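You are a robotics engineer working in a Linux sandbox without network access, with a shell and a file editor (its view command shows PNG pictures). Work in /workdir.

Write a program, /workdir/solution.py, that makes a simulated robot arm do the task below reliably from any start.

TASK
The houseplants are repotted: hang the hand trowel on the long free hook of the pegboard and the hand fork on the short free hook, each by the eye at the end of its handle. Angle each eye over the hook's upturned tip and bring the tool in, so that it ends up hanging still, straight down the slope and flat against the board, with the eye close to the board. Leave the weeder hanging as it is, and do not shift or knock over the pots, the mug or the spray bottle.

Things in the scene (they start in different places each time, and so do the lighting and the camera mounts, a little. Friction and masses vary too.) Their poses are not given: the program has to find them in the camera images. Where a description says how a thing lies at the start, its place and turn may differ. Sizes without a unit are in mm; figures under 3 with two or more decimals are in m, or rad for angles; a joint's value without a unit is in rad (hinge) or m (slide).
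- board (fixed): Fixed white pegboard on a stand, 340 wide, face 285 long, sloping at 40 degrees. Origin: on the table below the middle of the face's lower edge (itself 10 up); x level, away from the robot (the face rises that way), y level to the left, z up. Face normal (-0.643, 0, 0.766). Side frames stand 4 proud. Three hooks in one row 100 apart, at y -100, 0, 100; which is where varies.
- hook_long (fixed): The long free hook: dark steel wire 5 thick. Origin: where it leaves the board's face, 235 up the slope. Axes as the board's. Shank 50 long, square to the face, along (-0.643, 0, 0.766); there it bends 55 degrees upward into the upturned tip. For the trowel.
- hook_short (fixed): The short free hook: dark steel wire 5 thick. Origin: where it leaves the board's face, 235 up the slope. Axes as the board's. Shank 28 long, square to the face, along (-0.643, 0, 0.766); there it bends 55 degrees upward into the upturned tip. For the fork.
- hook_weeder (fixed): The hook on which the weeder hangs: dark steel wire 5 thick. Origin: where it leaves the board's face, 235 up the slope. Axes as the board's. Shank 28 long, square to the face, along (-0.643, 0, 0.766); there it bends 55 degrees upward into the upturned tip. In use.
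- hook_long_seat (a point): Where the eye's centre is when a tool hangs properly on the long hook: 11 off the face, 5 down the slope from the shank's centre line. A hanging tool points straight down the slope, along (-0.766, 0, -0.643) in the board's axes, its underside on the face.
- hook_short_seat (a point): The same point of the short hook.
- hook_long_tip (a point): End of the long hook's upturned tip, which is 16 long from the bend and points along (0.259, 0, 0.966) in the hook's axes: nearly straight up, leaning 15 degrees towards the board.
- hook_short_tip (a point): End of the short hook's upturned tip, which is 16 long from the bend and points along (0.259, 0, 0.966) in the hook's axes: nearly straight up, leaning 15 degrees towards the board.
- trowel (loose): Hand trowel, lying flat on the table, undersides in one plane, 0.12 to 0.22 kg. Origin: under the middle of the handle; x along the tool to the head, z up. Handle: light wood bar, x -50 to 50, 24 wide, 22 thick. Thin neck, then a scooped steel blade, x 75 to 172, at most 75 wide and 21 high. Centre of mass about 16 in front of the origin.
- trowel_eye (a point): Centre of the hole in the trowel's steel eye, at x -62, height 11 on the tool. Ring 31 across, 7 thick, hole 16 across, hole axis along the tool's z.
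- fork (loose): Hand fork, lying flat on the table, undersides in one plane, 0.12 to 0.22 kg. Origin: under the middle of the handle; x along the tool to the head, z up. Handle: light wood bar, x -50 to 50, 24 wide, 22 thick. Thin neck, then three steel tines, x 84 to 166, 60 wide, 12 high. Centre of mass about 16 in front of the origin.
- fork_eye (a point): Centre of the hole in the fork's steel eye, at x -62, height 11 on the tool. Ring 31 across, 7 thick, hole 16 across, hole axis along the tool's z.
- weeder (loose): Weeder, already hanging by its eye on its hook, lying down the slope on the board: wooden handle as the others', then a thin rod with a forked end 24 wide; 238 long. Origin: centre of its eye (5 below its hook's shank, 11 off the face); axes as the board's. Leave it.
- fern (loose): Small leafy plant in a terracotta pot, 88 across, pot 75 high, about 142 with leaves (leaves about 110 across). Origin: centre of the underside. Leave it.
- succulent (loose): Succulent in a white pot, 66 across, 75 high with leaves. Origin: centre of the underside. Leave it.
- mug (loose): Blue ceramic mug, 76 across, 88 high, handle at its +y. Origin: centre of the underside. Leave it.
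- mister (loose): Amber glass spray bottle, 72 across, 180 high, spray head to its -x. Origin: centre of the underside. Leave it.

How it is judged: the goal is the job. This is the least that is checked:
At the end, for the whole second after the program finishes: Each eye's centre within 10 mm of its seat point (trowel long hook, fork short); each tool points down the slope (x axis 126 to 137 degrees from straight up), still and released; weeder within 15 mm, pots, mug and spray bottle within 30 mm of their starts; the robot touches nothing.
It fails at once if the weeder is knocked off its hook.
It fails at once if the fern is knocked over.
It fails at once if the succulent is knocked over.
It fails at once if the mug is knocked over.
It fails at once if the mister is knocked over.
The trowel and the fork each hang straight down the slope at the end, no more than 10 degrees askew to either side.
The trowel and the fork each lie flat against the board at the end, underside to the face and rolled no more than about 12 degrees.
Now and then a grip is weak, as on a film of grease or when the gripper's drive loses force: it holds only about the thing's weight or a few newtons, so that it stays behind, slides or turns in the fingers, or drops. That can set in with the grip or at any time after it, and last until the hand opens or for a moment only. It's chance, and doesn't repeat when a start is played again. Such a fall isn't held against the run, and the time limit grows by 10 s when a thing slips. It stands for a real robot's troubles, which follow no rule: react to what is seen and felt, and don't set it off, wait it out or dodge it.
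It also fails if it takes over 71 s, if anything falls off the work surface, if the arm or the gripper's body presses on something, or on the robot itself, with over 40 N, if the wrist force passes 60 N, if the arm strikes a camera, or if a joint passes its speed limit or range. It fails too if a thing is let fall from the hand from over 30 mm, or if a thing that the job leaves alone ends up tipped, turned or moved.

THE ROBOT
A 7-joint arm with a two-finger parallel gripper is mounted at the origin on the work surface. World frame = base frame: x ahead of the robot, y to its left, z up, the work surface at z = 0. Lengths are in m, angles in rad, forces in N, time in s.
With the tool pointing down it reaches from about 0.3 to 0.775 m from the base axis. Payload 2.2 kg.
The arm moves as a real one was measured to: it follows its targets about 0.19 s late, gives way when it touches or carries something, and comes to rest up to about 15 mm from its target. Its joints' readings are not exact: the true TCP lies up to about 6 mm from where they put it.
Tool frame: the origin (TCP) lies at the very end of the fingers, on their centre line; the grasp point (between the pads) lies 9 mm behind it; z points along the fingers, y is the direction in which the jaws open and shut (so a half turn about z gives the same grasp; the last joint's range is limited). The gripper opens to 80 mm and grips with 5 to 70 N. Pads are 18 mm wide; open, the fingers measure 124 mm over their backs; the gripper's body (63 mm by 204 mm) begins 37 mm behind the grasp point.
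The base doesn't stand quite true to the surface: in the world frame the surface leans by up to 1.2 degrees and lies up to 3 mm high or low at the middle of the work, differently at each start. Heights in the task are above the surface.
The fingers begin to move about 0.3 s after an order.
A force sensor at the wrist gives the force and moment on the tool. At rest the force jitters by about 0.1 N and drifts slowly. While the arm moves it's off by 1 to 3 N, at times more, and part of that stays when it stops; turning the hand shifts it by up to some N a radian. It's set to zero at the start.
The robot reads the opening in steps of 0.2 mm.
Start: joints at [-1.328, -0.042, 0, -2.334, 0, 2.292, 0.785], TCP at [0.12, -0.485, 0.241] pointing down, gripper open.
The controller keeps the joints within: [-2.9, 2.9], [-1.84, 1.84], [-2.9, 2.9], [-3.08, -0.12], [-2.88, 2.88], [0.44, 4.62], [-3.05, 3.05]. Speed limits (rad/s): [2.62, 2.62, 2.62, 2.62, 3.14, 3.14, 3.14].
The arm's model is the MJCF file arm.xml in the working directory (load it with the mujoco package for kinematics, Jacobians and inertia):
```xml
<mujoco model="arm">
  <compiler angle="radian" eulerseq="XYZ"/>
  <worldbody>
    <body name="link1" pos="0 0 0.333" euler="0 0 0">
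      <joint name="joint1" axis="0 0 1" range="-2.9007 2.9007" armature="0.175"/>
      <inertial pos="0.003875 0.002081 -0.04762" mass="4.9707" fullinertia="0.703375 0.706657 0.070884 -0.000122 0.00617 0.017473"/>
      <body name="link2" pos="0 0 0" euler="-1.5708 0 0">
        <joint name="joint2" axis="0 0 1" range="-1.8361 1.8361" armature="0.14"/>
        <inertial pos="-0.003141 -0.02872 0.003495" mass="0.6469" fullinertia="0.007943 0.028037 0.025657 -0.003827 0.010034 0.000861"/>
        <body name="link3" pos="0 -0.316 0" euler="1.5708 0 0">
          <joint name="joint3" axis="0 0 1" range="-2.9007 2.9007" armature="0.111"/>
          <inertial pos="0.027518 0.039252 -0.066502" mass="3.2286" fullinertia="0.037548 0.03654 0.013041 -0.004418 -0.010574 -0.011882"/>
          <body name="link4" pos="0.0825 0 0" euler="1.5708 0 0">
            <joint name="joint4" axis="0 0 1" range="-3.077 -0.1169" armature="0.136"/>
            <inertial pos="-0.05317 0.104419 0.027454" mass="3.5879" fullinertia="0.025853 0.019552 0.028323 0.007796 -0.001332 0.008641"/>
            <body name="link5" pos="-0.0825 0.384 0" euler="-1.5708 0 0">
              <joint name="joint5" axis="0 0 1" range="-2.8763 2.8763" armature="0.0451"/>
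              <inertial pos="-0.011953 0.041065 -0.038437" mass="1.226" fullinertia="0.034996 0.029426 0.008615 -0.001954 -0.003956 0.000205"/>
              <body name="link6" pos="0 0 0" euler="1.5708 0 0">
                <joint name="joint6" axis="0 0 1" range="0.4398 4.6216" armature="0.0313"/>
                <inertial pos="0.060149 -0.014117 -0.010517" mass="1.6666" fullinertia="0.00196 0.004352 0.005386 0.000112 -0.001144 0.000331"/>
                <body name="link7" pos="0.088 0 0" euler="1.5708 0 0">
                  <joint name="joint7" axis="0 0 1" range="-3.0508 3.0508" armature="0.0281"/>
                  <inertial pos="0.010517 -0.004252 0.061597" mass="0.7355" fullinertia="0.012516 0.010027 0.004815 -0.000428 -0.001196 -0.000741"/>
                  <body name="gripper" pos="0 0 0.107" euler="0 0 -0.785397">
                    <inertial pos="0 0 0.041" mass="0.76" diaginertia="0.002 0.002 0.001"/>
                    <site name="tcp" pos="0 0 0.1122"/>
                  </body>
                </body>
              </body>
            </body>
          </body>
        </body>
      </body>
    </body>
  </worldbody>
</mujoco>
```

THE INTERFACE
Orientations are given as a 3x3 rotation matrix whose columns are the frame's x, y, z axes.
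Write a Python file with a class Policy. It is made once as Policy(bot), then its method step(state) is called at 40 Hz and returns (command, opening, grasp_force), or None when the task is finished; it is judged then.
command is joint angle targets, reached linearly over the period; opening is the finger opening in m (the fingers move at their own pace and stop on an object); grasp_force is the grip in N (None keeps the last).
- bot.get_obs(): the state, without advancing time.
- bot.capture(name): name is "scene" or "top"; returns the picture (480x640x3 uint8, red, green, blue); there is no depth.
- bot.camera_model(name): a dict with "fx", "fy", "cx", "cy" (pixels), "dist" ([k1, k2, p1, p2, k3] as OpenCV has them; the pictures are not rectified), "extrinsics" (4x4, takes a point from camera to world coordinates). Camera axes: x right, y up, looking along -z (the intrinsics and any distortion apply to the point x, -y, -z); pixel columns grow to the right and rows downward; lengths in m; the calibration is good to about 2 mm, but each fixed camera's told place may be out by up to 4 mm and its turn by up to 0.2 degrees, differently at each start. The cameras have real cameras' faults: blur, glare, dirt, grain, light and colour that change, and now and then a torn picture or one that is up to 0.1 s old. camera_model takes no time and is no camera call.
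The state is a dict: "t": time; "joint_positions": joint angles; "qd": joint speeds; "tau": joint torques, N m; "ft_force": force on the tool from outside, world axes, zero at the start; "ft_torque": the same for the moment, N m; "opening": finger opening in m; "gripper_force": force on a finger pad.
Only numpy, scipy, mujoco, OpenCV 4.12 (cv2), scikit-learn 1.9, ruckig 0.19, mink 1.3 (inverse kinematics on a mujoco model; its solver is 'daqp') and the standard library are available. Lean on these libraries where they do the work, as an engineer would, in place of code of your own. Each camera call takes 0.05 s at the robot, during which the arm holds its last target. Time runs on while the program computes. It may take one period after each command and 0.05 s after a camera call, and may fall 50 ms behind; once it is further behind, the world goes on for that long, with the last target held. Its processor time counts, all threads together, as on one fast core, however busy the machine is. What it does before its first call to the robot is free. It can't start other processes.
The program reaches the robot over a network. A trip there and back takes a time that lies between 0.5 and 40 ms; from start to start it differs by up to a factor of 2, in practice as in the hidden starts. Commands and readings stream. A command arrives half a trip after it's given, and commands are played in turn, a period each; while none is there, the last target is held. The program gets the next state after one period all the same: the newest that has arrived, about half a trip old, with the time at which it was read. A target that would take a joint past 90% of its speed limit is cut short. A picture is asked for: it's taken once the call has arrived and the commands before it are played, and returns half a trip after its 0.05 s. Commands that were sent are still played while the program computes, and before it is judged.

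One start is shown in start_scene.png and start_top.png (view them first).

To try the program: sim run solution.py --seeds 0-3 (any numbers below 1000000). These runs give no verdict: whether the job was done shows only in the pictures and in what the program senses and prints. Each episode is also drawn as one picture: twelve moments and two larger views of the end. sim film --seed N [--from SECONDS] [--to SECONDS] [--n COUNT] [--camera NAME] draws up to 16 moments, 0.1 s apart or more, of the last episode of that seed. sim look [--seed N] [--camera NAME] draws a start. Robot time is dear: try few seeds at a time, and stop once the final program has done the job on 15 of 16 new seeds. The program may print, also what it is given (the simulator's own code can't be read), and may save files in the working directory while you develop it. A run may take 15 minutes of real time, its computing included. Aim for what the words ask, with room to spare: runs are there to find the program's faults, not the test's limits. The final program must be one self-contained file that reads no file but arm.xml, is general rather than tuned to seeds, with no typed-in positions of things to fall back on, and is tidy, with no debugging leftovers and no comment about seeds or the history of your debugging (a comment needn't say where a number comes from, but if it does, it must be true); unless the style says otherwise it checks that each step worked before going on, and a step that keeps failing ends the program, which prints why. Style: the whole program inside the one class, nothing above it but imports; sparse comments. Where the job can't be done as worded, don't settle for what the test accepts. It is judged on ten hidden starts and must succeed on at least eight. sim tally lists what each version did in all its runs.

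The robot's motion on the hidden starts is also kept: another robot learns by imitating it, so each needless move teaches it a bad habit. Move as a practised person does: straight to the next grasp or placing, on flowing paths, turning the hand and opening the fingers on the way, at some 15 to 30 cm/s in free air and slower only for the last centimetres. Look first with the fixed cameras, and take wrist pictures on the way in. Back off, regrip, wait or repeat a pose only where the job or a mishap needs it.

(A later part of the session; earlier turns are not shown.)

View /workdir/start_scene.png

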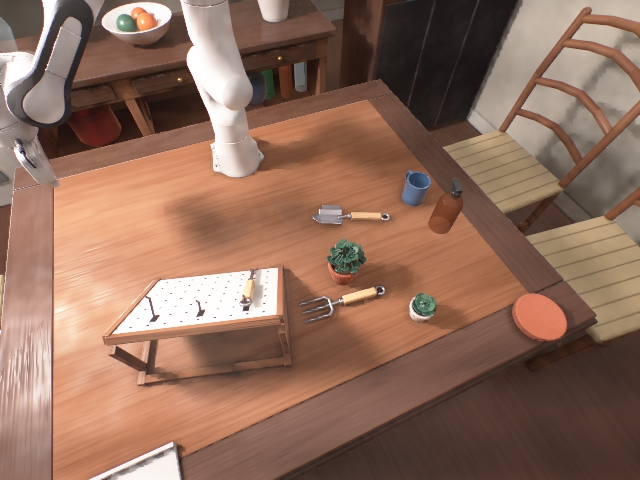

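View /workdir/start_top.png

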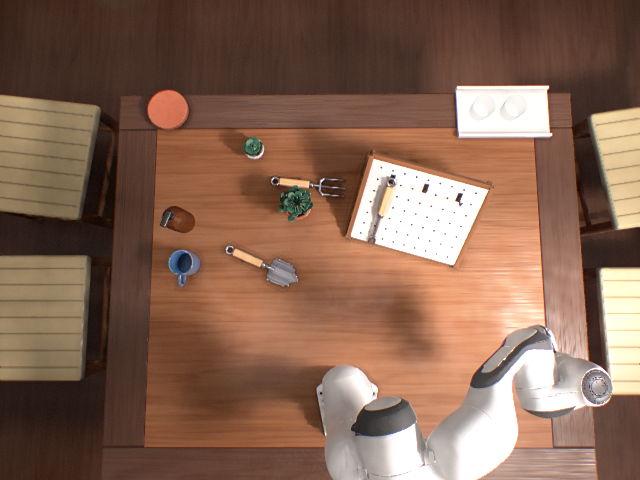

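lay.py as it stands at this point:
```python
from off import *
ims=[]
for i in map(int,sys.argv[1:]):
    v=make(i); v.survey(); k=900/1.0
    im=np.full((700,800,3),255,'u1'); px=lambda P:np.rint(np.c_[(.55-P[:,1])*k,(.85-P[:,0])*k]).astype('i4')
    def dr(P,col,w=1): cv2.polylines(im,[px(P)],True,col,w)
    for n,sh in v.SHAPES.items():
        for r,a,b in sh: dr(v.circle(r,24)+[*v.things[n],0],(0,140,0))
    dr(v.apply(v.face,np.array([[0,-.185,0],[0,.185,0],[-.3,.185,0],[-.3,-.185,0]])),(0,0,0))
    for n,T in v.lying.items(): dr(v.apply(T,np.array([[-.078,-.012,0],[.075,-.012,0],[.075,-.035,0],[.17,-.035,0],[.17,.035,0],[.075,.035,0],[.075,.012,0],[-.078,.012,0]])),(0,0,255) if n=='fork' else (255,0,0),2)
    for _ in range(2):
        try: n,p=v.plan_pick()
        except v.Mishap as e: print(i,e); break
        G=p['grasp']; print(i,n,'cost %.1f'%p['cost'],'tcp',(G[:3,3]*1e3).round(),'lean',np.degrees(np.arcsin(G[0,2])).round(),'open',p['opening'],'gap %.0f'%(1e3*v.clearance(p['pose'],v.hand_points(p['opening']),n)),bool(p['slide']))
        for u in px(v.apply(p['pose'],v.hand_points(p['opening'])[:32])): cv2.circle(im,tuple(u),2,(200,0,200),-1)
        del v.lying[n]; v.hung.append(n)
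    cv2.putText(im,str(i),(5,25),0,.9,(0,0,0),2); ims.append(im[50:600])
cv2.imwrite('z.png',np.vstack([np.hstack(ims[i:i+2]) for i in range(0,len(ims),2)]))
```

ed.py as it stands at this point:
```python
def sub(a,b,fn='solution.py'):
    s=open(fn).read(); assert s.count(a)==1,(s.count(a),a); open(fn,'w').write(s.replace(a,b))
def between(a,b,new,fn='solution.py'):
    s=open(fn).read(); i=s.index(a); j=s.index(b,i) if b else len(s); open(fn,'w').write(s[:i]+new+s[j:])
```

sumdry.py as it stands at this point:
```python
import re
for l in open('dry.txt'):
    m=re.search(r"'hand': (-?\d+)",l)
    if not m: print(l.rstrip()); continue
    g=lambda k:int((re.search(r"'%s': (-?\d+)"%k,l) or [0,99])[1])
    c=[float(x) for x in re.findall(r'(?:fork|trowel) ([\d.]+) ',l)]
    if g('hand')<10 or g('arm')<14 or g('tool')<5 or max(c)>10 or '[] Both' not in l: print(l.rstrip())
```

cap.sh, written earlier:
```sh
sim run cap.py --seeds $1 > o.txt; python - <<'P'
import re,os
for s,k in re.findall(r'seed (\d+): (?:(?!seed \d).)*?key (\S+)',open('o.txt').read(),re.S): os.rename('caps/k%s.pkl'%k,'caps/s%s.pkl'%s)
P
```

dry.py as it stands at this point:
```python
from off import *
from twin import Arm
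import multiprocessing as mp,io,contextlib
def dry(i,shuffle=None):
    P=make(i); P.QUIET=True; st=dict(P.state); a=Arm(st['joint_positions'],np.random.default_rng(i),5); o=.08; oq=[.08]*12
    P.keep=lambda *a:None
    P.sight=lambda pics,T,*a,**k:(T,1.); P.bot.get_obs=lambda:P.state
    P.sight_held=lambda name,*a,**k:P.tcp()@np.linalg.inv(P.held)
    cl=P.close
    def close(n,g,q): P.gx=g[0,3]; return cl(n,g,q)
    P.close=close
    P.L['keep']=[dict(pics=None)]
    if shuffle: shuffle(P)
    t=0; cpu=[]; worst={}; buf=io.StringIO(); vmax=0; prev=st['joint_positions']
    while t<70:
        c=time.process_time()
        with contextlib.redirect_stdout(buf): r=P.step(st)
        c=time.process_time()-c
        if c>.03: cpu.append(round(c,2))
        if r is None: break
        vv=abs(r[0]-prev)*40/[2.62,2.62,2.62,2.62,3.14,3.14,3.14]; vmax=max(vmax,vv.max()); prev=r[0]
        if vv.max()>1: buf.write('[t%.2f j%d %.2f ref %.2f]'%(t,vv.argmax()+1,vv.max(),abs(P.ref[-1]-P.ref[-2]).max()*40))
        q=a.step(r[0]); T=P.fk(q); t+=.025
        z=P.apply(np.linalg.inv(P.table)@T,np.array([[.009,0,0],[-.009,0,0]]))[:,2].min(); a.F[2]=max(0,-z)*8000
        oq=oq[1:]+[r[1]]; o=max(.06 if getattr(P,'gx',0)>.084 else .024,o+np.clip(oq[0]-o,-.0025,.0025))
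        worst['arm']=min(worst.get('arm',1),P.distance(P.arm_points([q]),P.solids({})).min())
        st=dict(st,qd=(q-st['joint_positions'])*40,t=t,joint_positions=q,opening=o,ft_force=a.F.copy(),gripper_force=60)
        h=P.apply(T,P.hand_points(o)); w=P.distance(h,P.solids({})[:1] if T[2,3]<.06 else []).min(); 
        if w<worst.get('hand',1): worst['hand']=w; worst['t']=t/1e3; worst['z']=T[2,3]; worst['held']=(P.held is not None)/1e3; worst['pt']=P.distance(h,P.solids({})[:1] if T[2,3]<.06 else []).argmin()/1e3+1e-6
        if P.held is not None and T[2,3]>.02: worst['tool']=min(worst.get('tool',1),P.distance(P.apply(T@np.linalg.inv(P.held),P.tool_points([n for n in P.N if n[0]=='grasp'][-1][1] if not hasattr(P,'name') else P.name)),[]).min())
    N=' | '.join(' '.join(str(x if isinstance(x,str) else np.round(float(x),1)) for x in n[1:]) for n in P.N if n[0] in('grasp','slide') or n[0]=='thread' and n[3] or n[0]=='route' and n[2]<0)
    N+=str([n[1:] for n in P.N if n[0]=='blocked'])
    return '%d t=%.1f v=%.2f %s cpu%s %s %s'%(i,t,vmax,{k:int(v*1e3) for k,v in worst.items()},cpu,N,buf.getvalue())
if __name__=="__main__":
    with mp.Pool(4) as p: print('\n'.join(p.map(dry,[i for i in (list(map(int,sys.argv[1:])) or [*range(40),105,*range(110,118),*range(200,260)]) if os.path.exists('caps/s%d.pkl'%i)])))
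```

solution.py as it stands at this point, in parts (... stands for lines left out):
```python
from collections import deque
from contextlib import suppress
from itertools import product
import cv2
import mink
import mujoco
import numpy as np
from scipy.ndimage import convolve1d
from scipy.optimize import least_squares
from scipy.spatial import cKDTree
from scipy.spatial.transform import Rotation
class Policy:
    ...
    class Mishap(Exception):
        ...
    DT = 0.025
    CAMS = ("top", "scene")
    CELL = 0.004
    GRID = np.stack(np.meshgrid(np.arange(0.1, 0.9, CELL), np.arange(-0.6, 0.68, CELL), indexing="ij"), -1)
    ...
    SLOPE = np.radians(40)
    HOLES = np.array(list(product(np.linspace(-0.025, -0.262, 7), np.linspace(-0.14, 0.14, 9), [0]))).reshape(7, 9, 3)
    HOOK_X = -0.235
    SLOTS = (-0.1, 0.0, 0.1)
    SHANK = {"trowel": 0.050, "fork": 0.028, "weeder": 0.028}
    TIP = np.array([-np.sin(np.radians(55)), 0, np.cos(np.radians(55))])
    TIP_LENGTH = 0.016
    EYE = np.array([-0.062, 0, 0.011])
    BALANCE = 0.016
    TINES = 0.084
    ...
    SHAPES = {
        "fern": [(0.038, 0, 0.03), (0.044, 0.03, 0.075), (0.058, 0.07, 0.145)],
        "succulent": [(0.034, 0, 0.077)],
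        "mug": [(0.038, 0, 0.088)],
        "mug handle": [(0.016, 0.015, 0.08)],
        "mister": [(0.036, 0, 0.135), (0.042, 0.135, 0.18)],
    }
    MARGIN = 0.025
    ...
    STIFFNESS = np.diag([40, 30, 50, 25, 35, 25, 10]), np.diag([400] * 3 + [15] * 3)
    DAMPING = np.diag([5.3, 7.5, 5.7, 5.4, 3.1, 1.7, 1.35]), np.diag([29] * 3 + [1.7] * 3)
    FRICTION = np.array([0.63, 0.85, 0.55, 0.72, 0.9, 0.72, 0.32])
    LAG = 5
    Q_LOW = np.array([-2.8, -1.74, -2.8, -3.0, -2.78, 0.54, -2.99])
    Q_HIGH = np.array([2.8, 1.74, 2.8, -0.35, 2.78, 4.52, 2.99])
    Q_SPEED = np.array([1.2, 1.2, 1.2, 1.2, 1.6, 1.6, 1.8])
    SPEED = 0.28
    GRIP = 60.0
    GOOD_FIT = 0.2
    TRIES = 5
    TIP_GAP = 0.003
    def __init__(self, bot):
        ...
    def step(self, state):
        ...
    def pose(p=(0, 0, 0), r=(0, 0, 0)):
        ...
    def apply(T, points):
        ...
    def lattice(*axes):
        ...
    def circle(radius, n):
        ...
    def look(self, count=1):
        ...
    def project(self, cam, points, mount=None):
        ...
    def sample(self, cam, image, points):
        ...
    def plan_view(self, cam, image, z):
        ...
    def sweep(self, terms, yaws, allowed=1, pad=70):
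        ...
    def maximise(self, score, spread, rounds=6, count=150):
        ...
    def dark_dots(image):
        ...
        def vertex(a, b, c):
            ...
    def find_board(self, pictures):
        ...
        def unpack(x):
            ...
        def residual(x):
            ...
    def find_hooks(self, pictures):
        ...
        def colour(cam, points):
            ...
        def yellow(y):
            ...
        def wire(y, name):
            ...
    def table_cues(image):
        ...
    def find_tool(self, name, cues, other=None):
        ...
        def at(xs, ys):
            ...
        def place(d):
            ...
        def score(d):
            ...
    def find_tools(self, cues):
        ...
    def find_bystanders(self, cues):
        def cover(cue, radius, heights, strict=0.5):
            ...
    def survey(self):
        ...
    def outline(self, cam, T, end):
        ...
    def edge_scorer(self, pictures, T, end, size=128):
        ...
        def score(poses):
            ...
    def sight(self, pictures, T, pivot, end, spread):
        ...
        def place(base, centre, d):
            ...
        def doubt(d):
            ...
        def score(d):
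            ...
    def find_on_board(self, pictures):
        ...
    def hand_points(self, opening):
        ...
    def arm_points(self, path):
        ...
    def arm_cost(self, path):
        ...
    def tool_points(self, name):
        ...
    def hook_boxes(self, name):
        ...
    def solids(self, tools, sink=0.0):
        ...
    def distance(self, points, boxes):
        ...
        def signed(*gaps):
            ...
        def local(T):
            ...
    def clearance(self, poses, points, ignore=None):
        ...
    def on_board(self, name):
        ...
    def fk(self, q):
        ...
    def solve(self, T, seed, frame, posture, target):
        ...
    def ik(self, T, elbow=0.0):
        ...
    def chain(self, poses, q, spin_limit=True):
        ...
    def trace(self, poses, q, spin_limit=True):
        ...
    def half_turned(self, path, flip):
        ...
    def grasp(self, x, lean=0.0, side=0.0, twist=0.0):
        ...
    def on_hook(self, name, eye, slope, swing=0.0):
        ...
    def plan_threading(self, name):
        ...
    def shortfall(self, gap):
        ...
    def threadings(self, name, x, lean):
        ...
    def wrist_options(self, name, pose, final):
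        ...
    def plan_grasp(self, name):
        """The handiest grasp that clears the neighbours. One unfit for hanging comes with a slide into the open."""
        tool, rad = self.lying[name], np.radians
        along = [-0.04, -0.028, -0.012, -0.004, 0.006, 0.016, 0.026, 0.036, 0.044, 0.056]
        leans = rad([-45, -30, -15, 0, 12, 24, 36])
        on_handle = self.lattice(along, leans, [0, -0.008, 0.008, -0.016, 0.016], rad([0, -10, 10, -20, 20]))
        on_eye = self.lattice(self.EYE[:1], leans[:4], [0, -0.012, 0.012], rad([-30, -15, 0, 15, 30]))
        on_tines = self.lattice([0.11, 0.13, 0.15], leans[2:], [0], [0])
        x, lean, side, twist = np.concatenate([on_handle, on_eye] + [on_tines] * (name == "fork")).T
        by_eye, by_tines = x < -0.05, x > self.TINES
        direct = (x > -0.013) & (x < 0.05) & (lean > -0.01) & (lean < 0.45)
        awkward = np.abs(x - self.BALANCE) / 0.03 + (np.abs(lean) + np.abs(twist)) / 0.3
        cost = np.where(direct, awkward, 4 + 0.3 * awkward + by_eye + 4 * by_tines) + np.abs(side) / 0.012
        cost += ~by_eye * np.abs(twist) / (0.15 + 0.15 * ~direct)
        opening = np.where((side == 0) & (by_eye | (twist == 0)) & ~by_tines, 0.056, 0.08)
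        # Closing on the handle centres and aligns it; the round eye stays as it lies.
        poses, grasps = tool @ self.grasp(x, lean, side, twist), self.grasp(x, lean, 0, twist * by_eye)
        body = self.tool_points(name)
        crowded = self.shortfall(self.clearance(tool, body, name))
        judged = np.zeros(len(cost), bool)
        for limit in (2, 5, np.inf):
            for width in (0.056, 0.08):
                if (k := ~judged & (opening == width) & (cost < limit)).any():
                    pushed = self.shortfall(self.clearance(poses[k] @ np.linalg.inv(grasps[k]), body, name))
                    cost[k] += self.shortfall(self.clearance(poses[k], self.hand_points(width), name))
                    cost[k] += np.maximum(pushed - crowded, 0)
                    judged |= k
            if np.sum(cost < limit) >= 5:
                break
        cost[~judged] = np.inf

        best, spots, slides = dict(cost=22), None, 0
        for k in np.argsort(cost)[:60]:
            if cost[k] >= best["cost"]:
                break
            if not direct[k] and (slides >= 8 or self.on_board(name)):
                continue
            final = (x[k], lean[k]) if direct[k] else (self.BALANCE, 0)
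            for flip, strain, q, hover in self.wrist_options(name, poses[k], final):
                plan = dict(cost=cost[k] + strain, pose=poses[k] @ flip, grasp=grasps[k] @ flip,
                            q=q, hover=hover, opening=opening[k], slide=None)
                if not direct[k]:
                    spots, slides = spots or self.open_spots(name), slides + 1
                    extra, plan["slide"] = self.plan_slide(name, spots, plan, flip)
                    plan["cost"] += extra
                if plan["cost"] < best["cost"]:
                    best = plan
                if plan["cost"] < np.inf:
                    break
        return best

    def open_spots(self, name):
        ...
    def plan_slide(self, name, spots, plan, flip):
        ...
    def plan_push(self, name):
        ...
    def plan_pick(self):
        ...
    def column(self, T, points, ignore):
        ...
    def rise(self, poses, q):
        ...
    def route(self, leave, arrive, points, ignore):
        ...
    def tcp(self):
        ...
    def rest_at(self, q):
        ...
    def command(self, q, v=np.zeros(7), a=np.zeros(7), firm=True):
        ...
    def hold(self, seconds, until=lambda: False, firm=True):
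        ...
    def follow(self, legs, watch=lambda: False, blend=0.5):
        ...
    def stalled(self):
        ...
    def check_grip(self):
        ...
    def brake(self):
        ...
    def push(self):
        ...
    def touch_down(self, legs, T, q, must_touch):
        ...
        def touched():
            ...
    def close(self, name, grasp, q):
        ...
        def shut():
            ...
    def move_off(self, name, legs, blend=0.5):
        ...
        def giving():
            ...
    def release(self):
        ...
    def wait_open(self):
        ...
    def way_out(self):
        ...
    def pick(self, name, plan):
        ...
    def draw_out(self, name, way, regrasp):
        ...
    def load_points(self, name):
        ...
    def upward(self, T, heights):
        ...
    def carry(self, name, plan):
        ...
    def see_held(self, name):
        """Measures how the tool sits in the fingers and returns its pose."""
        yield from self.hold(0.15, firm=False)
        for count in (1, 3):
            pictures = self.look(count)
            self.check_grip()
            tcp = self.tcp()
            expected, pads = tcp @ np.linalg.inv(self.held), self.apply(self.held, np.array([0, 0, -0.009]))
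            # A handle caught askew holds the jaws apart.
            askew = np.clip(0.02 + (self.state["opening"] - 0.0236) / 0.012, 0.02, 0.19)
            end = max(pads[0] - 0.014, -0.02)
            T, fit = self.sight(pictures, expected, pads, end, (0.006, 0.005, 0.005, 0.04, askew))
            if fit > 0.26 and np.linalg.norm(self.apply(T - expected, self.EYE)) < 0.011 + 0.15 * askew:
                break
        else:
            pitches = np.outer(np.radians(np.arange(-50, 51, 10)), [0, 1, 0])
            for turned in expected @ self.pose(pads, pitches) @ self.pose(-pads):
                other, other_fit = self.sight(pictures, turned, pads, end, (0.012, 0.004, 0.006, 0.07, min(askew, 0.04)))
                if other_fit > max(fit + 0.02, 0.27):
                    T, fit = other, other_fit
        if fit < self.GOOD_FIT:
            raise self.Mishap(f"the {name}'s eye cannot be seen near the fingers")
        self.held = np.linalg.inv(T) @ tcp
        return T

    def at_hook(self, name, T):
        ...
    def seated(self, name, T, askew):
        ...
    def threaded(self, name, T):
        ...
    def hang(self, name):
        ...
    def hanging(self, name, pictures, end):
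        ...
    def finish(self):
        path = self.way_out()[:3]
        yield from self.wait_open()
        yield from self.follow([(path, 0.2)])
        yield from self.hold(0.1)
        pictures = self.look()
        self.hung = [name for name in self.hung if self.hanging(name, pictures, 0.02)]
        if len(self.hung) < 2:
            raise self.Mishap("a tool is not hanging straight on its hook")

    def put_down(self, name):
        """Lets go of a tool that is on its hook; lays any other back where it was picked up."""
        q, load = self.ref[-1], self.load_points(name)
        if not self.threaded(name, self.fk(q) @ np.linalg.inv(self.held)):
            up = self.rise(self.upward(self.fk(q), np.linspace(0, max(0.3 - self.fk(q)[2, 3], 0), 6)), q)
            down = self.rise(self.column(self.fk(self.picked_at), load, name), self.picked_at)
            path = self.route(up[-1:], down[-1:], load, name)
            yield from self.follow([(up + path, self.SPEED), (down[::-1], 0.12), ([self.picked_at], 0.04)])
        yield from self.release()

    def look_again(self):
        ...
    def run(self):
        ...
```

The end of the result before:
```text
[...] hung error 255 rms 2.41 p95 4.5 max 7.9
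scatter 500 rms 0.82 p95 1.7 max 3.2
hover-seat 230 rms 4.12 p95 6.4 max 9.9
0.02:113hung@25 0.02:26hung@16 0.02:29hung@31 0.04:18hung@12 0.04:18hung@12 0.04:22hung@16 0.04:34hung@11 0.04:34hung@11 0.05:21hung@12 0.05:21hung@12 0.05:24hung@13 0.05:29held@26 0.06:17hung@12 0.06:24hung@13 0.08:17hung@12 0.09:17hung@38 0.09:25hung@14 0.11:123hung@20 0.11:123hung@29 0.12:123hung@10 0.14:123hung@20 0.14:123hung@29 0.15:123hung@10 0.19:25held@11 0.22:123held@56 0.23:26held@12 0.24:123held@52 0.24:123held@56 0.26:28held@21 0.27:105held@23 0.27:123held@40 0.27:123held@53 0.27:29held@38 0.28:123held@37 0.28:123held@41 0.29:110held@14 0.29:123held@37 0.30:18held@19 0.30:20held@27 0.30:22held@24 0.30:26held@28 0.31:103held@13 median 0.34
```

```bash
cd /workdir && python -m pyflakes solution.py; md5sum solution.py; sim run solution.py --seeds 123,130-132 | grep -v "drawn\|printed"; sim run solution.py --seeds 133-137 | grep -v "drawn\|printed"; sim tally | tail -1
```

```text
99a78f454742620605d01ead9af4133e  solution.py
seed 123: ran (31.88 s, 1.16 s of it while the program computed)
  peaks (forces smoothed over 0.04 s; joint_speed as a share of its limit): {'wrist_N': 10.04, 'joint_speed': 0.49}
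    28.0 s: a tool is not hanging straight on its hook
    Both tools are hanging.
seed 130: ran (50.71 s, 1.76 s of it while the program computed)
  peaks (forces smoothed over 0.04 s; joint_speed as a share of its limit): {'wrist_N': 8.74, 'joint_speed': 0.58}
    26.7 s: the trowel's eye cannot be seen near the fingers
    Both tools are hanging.
seed 131: ran (29.28 s, 1.09 s of it while the program computed)
  peaks (forces smoothed over 0.04 s; joint_speed as a share of its limit): {'wrist_N': 8.02, 'joint_speed': 0.53}
    Both tools are hanging.
seed 132: ran (25.88 s, 0.53 s of it while the program computed)
  peaks (forces smoothed over 0.04 s; joint_speed as a share of its limit): {'wrist_N': 9.54, 'joint_speed': 0.36}
    Both tools are hanging.
4 run
seed 133: ran (27.3 s, 0.65 s of it while the program computed)
  peaks (forces smoothed over 0.04 s; joint_speed as a share of its limit): {'wrist_N': 7.3, 'joint_speed': 0.46}
    Both tools are hanging.
seed 134: ran (30.23 s, 0.72 s of it while the program computed)
  peaks (forces smoothed over 0.04 s; joint_speed as a share of its limit): {'wrist_N': 9.43, 'joint_speed': 0.44}
    Both tools are hanging.
seed 135: ran (25.82 s, 0.67 s of it while the program computed)
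  peaks (forces smoothed over 0.04 s; joint_speed as a share of its limit): {'wrist_N': 8.44, 'joint_speed': 0.53}
    Both tools are hanging.
seed 136: ran (26.4 s, 0.69 s of it while the program computed)
  peaks (forces smoothed over 0.04 s; joint_speed as a share of its limit): {'wrist_N': 11.19, 'joint_speed': 0.58}
    Both tools are hanging.
seed 137: ran (28.48 s, 0.64 s of it while the program computed)
  peaks (forces smoothed over 0.04 s; joint_speed as a share of its limit): {'wrist_N': 8.27, 'joint_speed': 0.39}
    Both tools are hanging.
5 run
version 20, solution.py as it stands: 9 runs, on seeds 123,130-137; peak wrist force 11 N, highest fall 2 mm, largest shift of a thing to be left alone 0 mm
```

```bash
cd /workdir && cp $(ls -t pics/film_*_130.png | head -1) f130.png; cp $(sim film --seed 130 --from 20 --to 29 --n 16 --camera scene | awk '{print $2}') p130.png; cp $(sim film --seed 123 --from 25 --to 31 --n 4 --camera top | awk '{print $2}') p123.png
```

View /workdir/f130.png

View /workdir/p130.png

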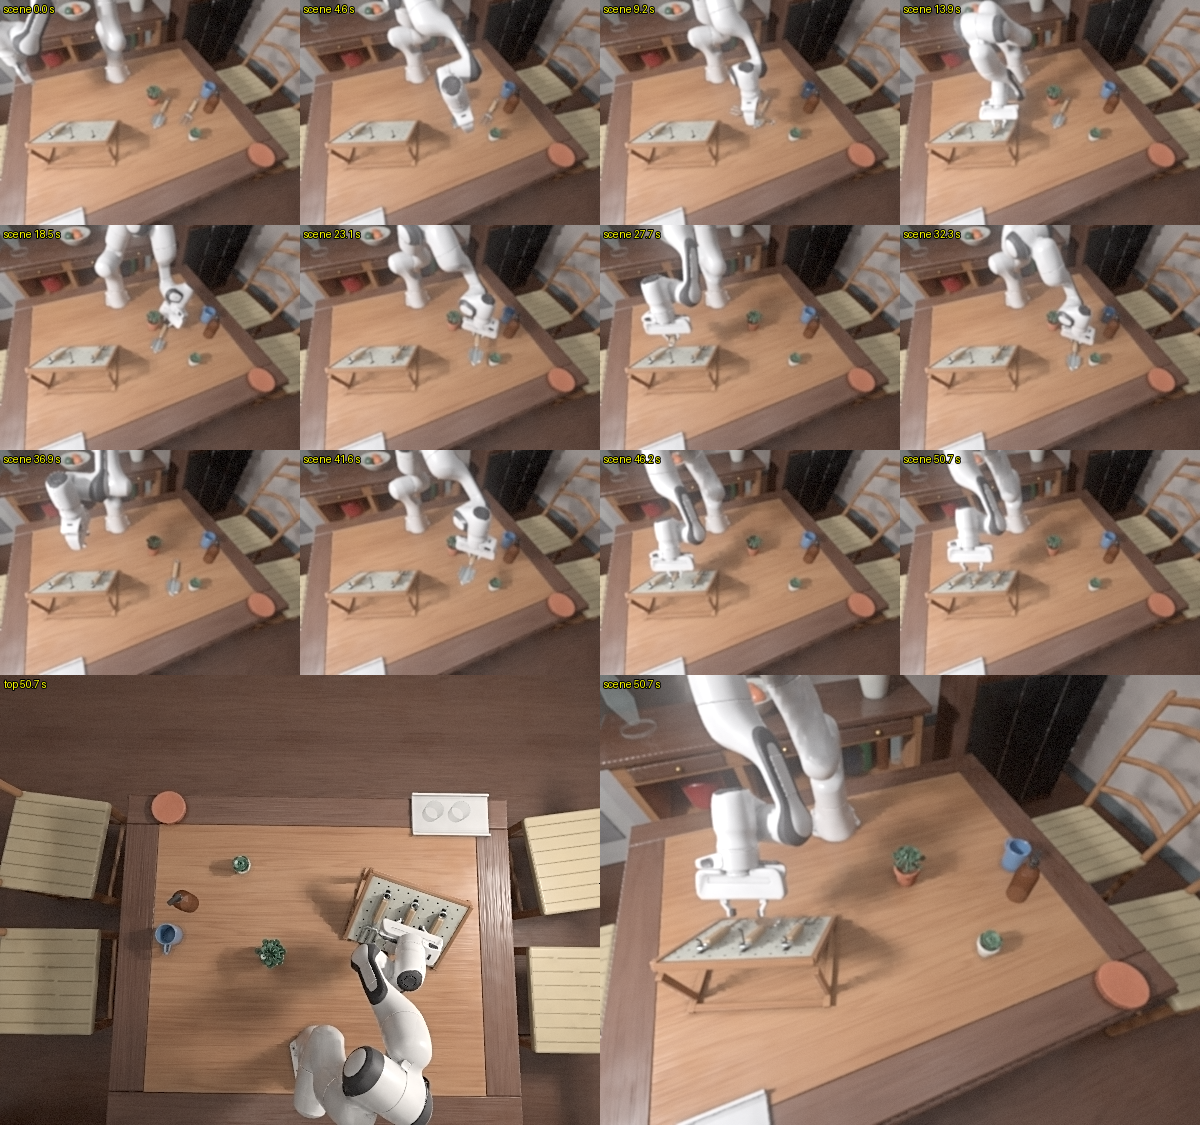

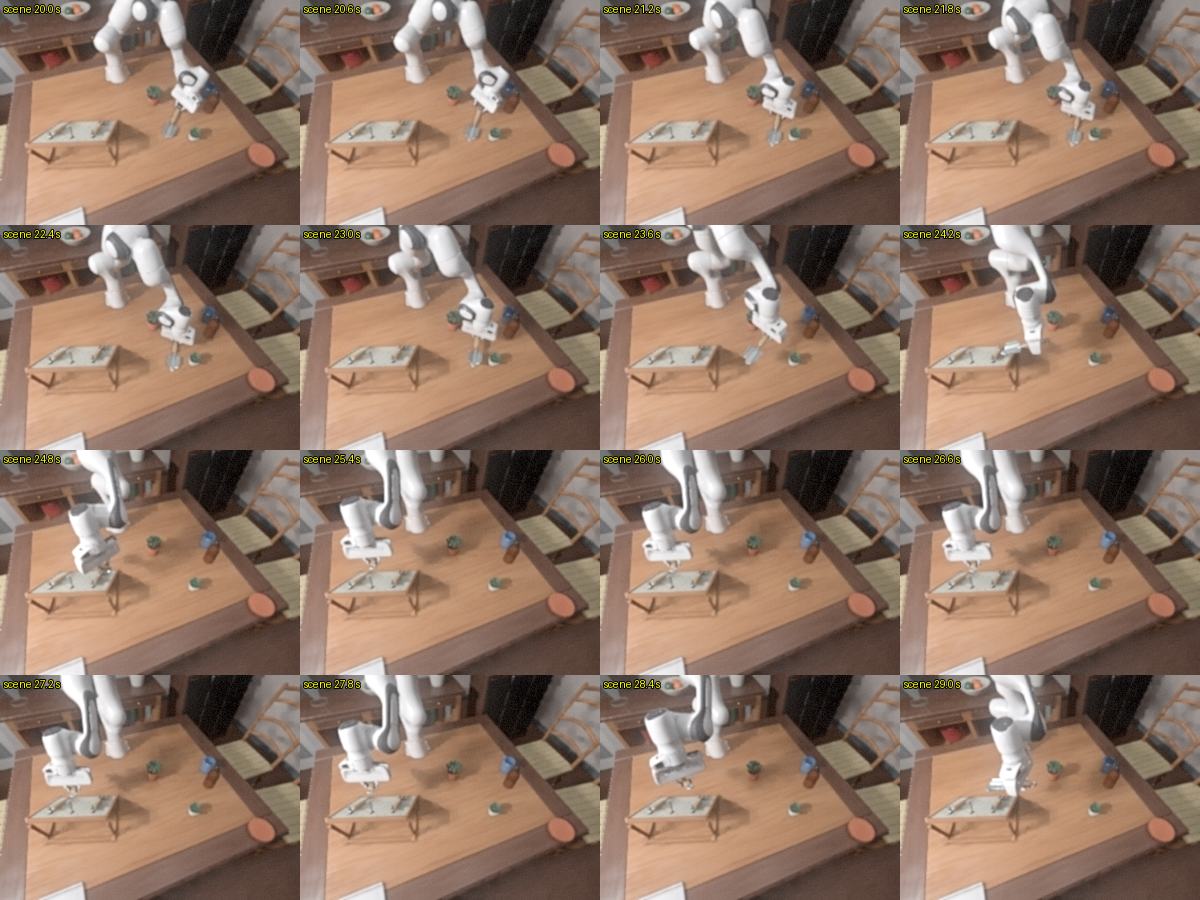

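```bash
cd /workdir && cp $(sim film --seed 130 --from 19.2 --to 22.2 --n 16 --camera scene | awk '{print $2}') p130.png; python - <<'P'
import cv2,numpy as np
im=cv2.imread('p130.png'); o=[]
for k in range(16):
    r,c=divmod(k,4); o.append(cv2.resize(im[r*225+70:r*225+150,c*300+140:c*300+220],None,fx=4.5,fy=4.5,interpolation=cv2.INTER_LANCZOS4))
cv2.imwrite('z1.png',np.vstack([np.hstack(o[i:i+4]) for i in(0,4,8,12)]))
P
export OMP_NUM_THREADS=1; bash cap.sh 130; python lay.py 130 130;  sed -n '/def draw_out/,/def load_points/p' solution.py
```

View /workdir/z1.png

```text
130 fork cost 2.3 tcp [40.  0.  7.] lean -24.0 open 0.056 gap 27 False
130 trowel cost 8.1 tcp [-58.  -2.   7.] lean 26.0 open 0.056 gap 22 True
130 fork cost 2.3 tcp [40.  0.  7.] lean -24.0 open 0.056 gap 27 False
130 trowel cost 8.1 tcp [-58.  -2.   7.] lean 26.0 open 0.056 gap 22 True
    def draw_out(self, name, way, regrasp):
        """Slides a hemmed-in tool into the open and shifts the grip to its balance point."""
        lift = self.pose((0, 0, 0.004))
        path = self.trace([*(lift @ way), way[-1]], self.ref[-1])
        yield from self.move_off(name, [(path[:1], 0.06), (path[1:-1], 0.15), (path[-1:], 0.05)], blend=0.4)
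        self.lying[name] = way[-1] @ np.linalg.inv(self.held)
        yield from self.release()
        T = self.lying[name] @ regrasp
        path = self.trace([lift @ lift @ way[-1], lift @ lift @ T, T], self.ref[-1])
        yield from self.wait_open()
        yield from self.follow([(path[:-1], 0.15), (path[-1:], 0.05)], blend=0.4)
        yield from self.close(name, regrasp, path[-1])

    def load_points(self, name):
```

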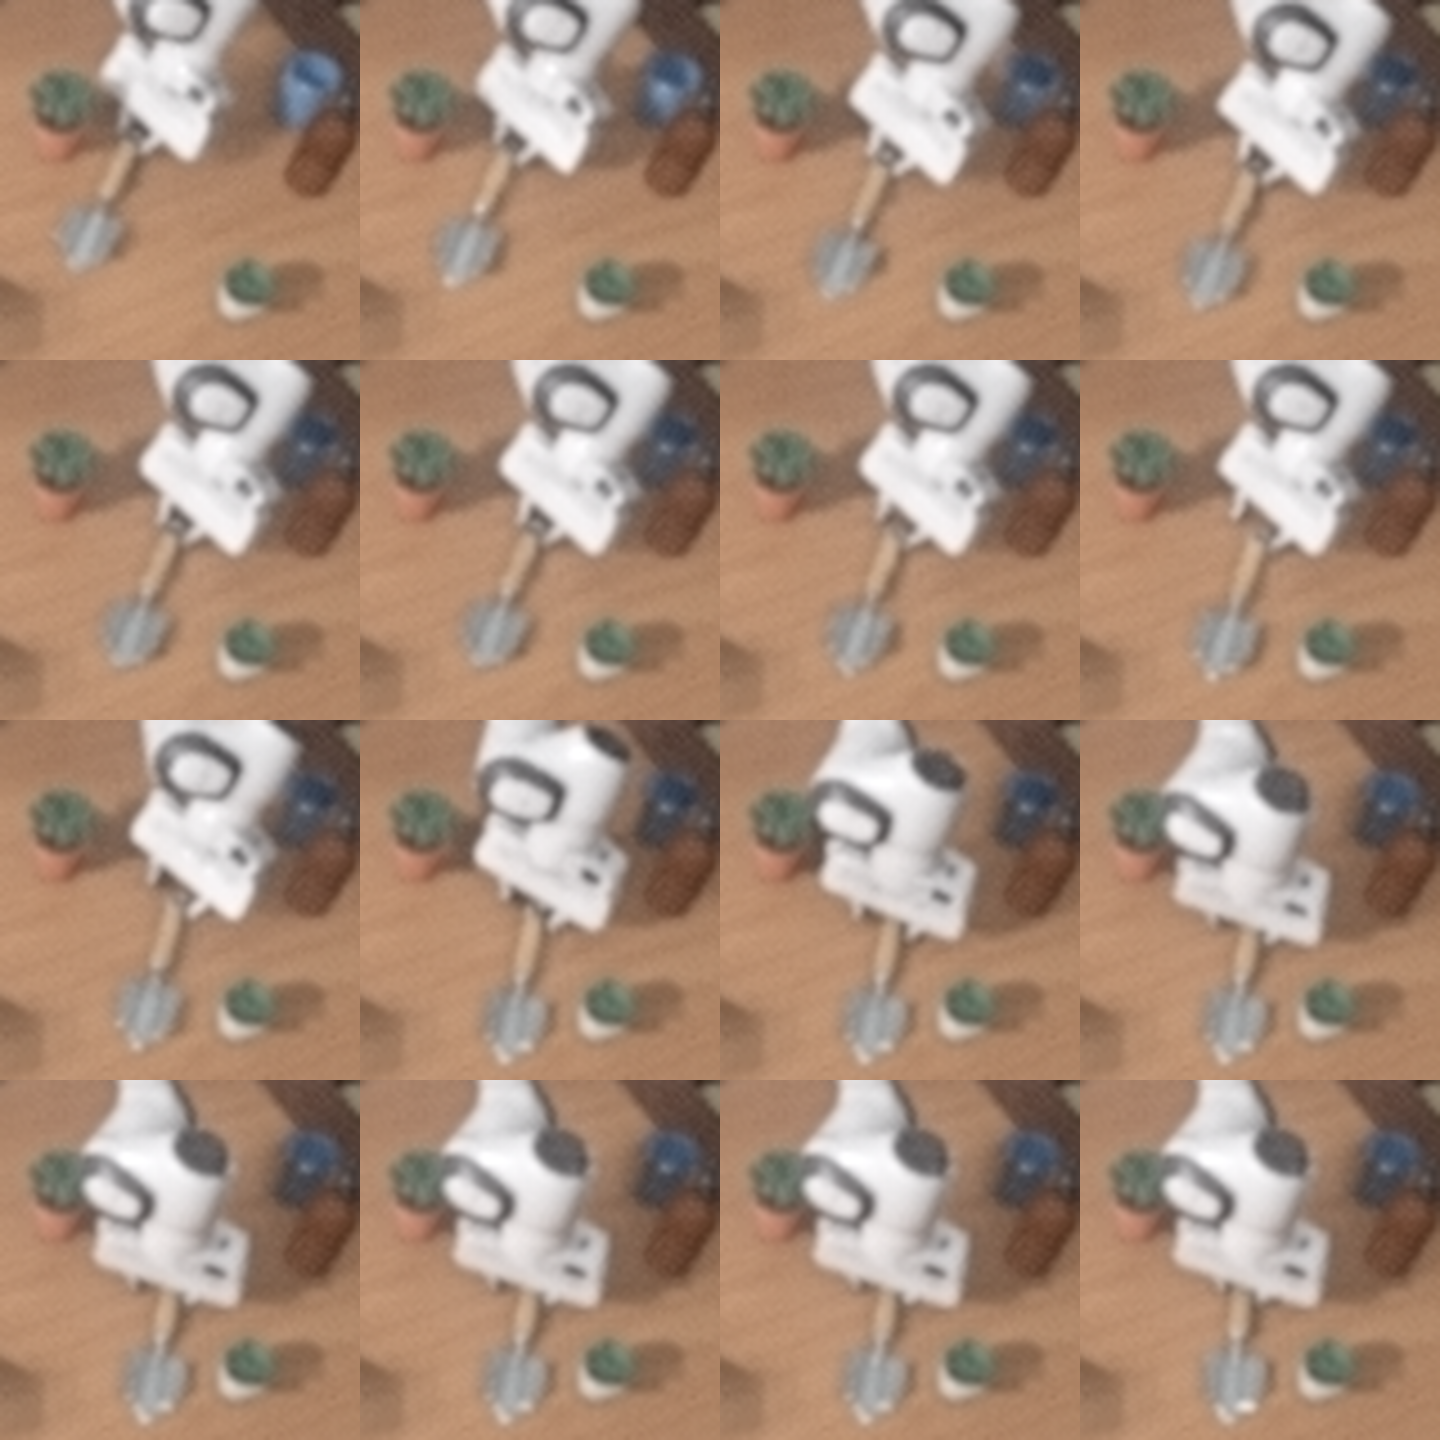

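```bash
cd /workdir && export OMP_NUM_THREADS=1 && python - <<'P'
from ed import sub,between
sub("cost += ~by_eye * np.abs(twist) /","cost += np.abs(twist) /")
sub('''        self.lying[name] = way[-1] @ np.linalg.inv(self.held)
''','''        self.lying[name] = way[-1] @ np.linalg.inv(self.held)
        # Coming from the eye, the fingers have to pass over the handle's end.
        hop = self.pose((0, 0, 0.028 if self.held[0, 3] < -0.05 else 0.008))
''')
sub("[lift @ lift @ way[-1], lift @ lift @ T, T]","[hop @ way[-1], hop @ T, T]")
between('''        pictures = self.look()
        self.hung = [name''','''    def put_down''','''        for count in (1, 3):
            pictures = self.look(count)
            hung = [name for name in self.hung if self.hanging(name, pictures, 0.02)]
            if len(hung) == 2:
                return
        self.hung = hung
        raise self.Mishap("a tool is not hanging straight on its hook")

''')
s=open('dry.py').read().replace("*range(110,118),","*range(110,118),130,"); open('dry.py','w').write(s)
P
python -m pyflakes solution.py; python dry.py | grep -v '^$' | cut -c1-200 > dry.txt; grep -c "Both tools" dry.txt; python sumdry.py; python lay.py 130 1 5 8 10 11 12 19 20 29 116 202 204 213 220 222 226 230 232 239 244 246 251 253 | grep -E "tcp \[-(5|6)"
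```

```text
109
11 t=33.3 v=0.70 {'arm': 20, 'hand': 20, 't': 4, 'z': 13, 'held': 0, 'pt': 1, 'tool': 43} cpu[0.99, 0.23] trowel 8.1 1.0 | fork 10.5 1.0[] Both tools are hanging.
13 t=22.9 v=0.63 {'arm': 26, 'hand': 19, 't': 16, 'z': 42, 'held': 1, 'pt': 27, 'tool': 3} cpu[0.6, 0.1, 0.03] fork 0.0 0.0 | trowel 0.7 0.0[] Both tools are hanging.
16 t=25.6 v=0.60 {'arm': 10, 'hand': 19, 't': 18, 'z': 1, 'held': 0, 'pt': 23, 'tool': 23} cpu[1.09, 0.05, 0.23, 0.03] fork 0.0 0.0 | trowel 2.9 0.0[] Both tools are hanging.
17 t=28.0 v=0.84 {'arm': 23, 'hand': 4, 't': 16, 'z': 5, 'held': 0, 'pt': 25, 'tool': 17} cpu[0.87, 0.03, 0.17] fork 4.9 0.0 | trowel 17.4 1.0[] Both tools are hanging.
23 t=23.0 v=0.69 {'arm': 44, 'hand': 8, 't': 12, 'z': 13, 'held': 0, 'pt': 10, 'tool': 9} cpu[0.83, 0.29, 0.03] fork 0.0 0.0 | trowel 12.6 0.0[] Both tools are hanging.
110 t=27.8 v=0.63 {'arm': 21, 'hand': 13, 't': 20, 'z': 38, 'held': 1, 'pt': 23, 'tool': 0} cpu[0.99, 0.27] trowel 7.5 1.0 | fork 15.5 0.0[] Both tools are hanging.
113 t=23.5 v=0.70 {'arm': 7, 'hand': 8, 't': 18, 'z': 3, 'held': 0, 'pt': 2, 'tool': 48} cpu[0.59, 0.15, 0.07] trowel 1.6 0.0 | fork 17.4 0.0[] 19.2 s: the fork was boxed in and had to be pushed aside
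Both tools are hanging.
115 t=26.2 v=0.59 {'arm': 100, 'hand': 23, 't': 4, 'z': -2, 'held': 0, 'pt': 46, 'tool': 4} cpu[0.54, 0.07] trowel 0.3 0.0 | fork 0.7 0.0[] Both tools are hanging.
223 t=29.6 v=0.57 {'arm': 26, 'hand': 15, 't': 16, 'z': 7, 'held': 0, 'pt': 12, 'tool': 24} cpu[0.74, 0.25] trowel 0.4 0.0 | fork 13.1 1.0[] Both tools are hanging.
228 t=24.3 v=0.71 {'arm': 23, 'hand': -3, 't': 15, 'z': 22, 'held': 0, 'pt': 15, 'tool': 13} cpu[0.74, 0.19, 0.04] trowel 5.2 0.0 | fork 13.6 0.0[] Both tools are hanging.
240 t=25.0 v=0.98 {'arm': 17, 'hand': 0, 't': 17, 'z': 3, 'held': 0, 'pt': 23, 'tool': 13} cpu[0.81, 0.33, 0.03] trowel 5.0 0.0 | fork 21.0 0.0[] Both tools are hanging.
256 t=28.7 v=0.65 {'arm': 17, 'hand': 15, 't': 6, 'z': 37, 'held': 1, 'pt': 11, 'tool': 18} cpu[0.73, 0.2] trowel 4.3 0.0 | fork 10.5 1.0[] Both tools are hanging.
5 trowel cost 7.3 tcp [-58.   0.   7.] lean 30.0 open 0.056 gap 24 True
5 fork cost 7.2 tcp [-60.   0.   5.] lean 15.0 open 0.056 gap 31 True
8 trowel cost 9.5 tcp [-62.   0.   3.] lean 0.0 open 0.056 gap 28 True
10 trowel cost 7.6 tcp [-62.   0.   3.] lean -0.0 open 0.056 gap 34 True
11 trowel cost 8.1 tcp [-60.  -1.   5.] lean 14.0 open 0.056 gap 24 True
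213 trowel cost 9.3 tcp [-62.   0.   3.] lean 0.0 open 0.056 gap 35 True
230 trowel cost 7.8 tcp [-62.   0.   3.] lean 0.0 open 0.056 gap 24 True
244 trowel cost 7.9 tcp [-62.   0.   3.] lean -0.0 open 0.056 gap 25 True
253 trowel cost 8.2 tcp [-62.   0.   3.] lean -0.0 open 0.056 gap 27 True
```

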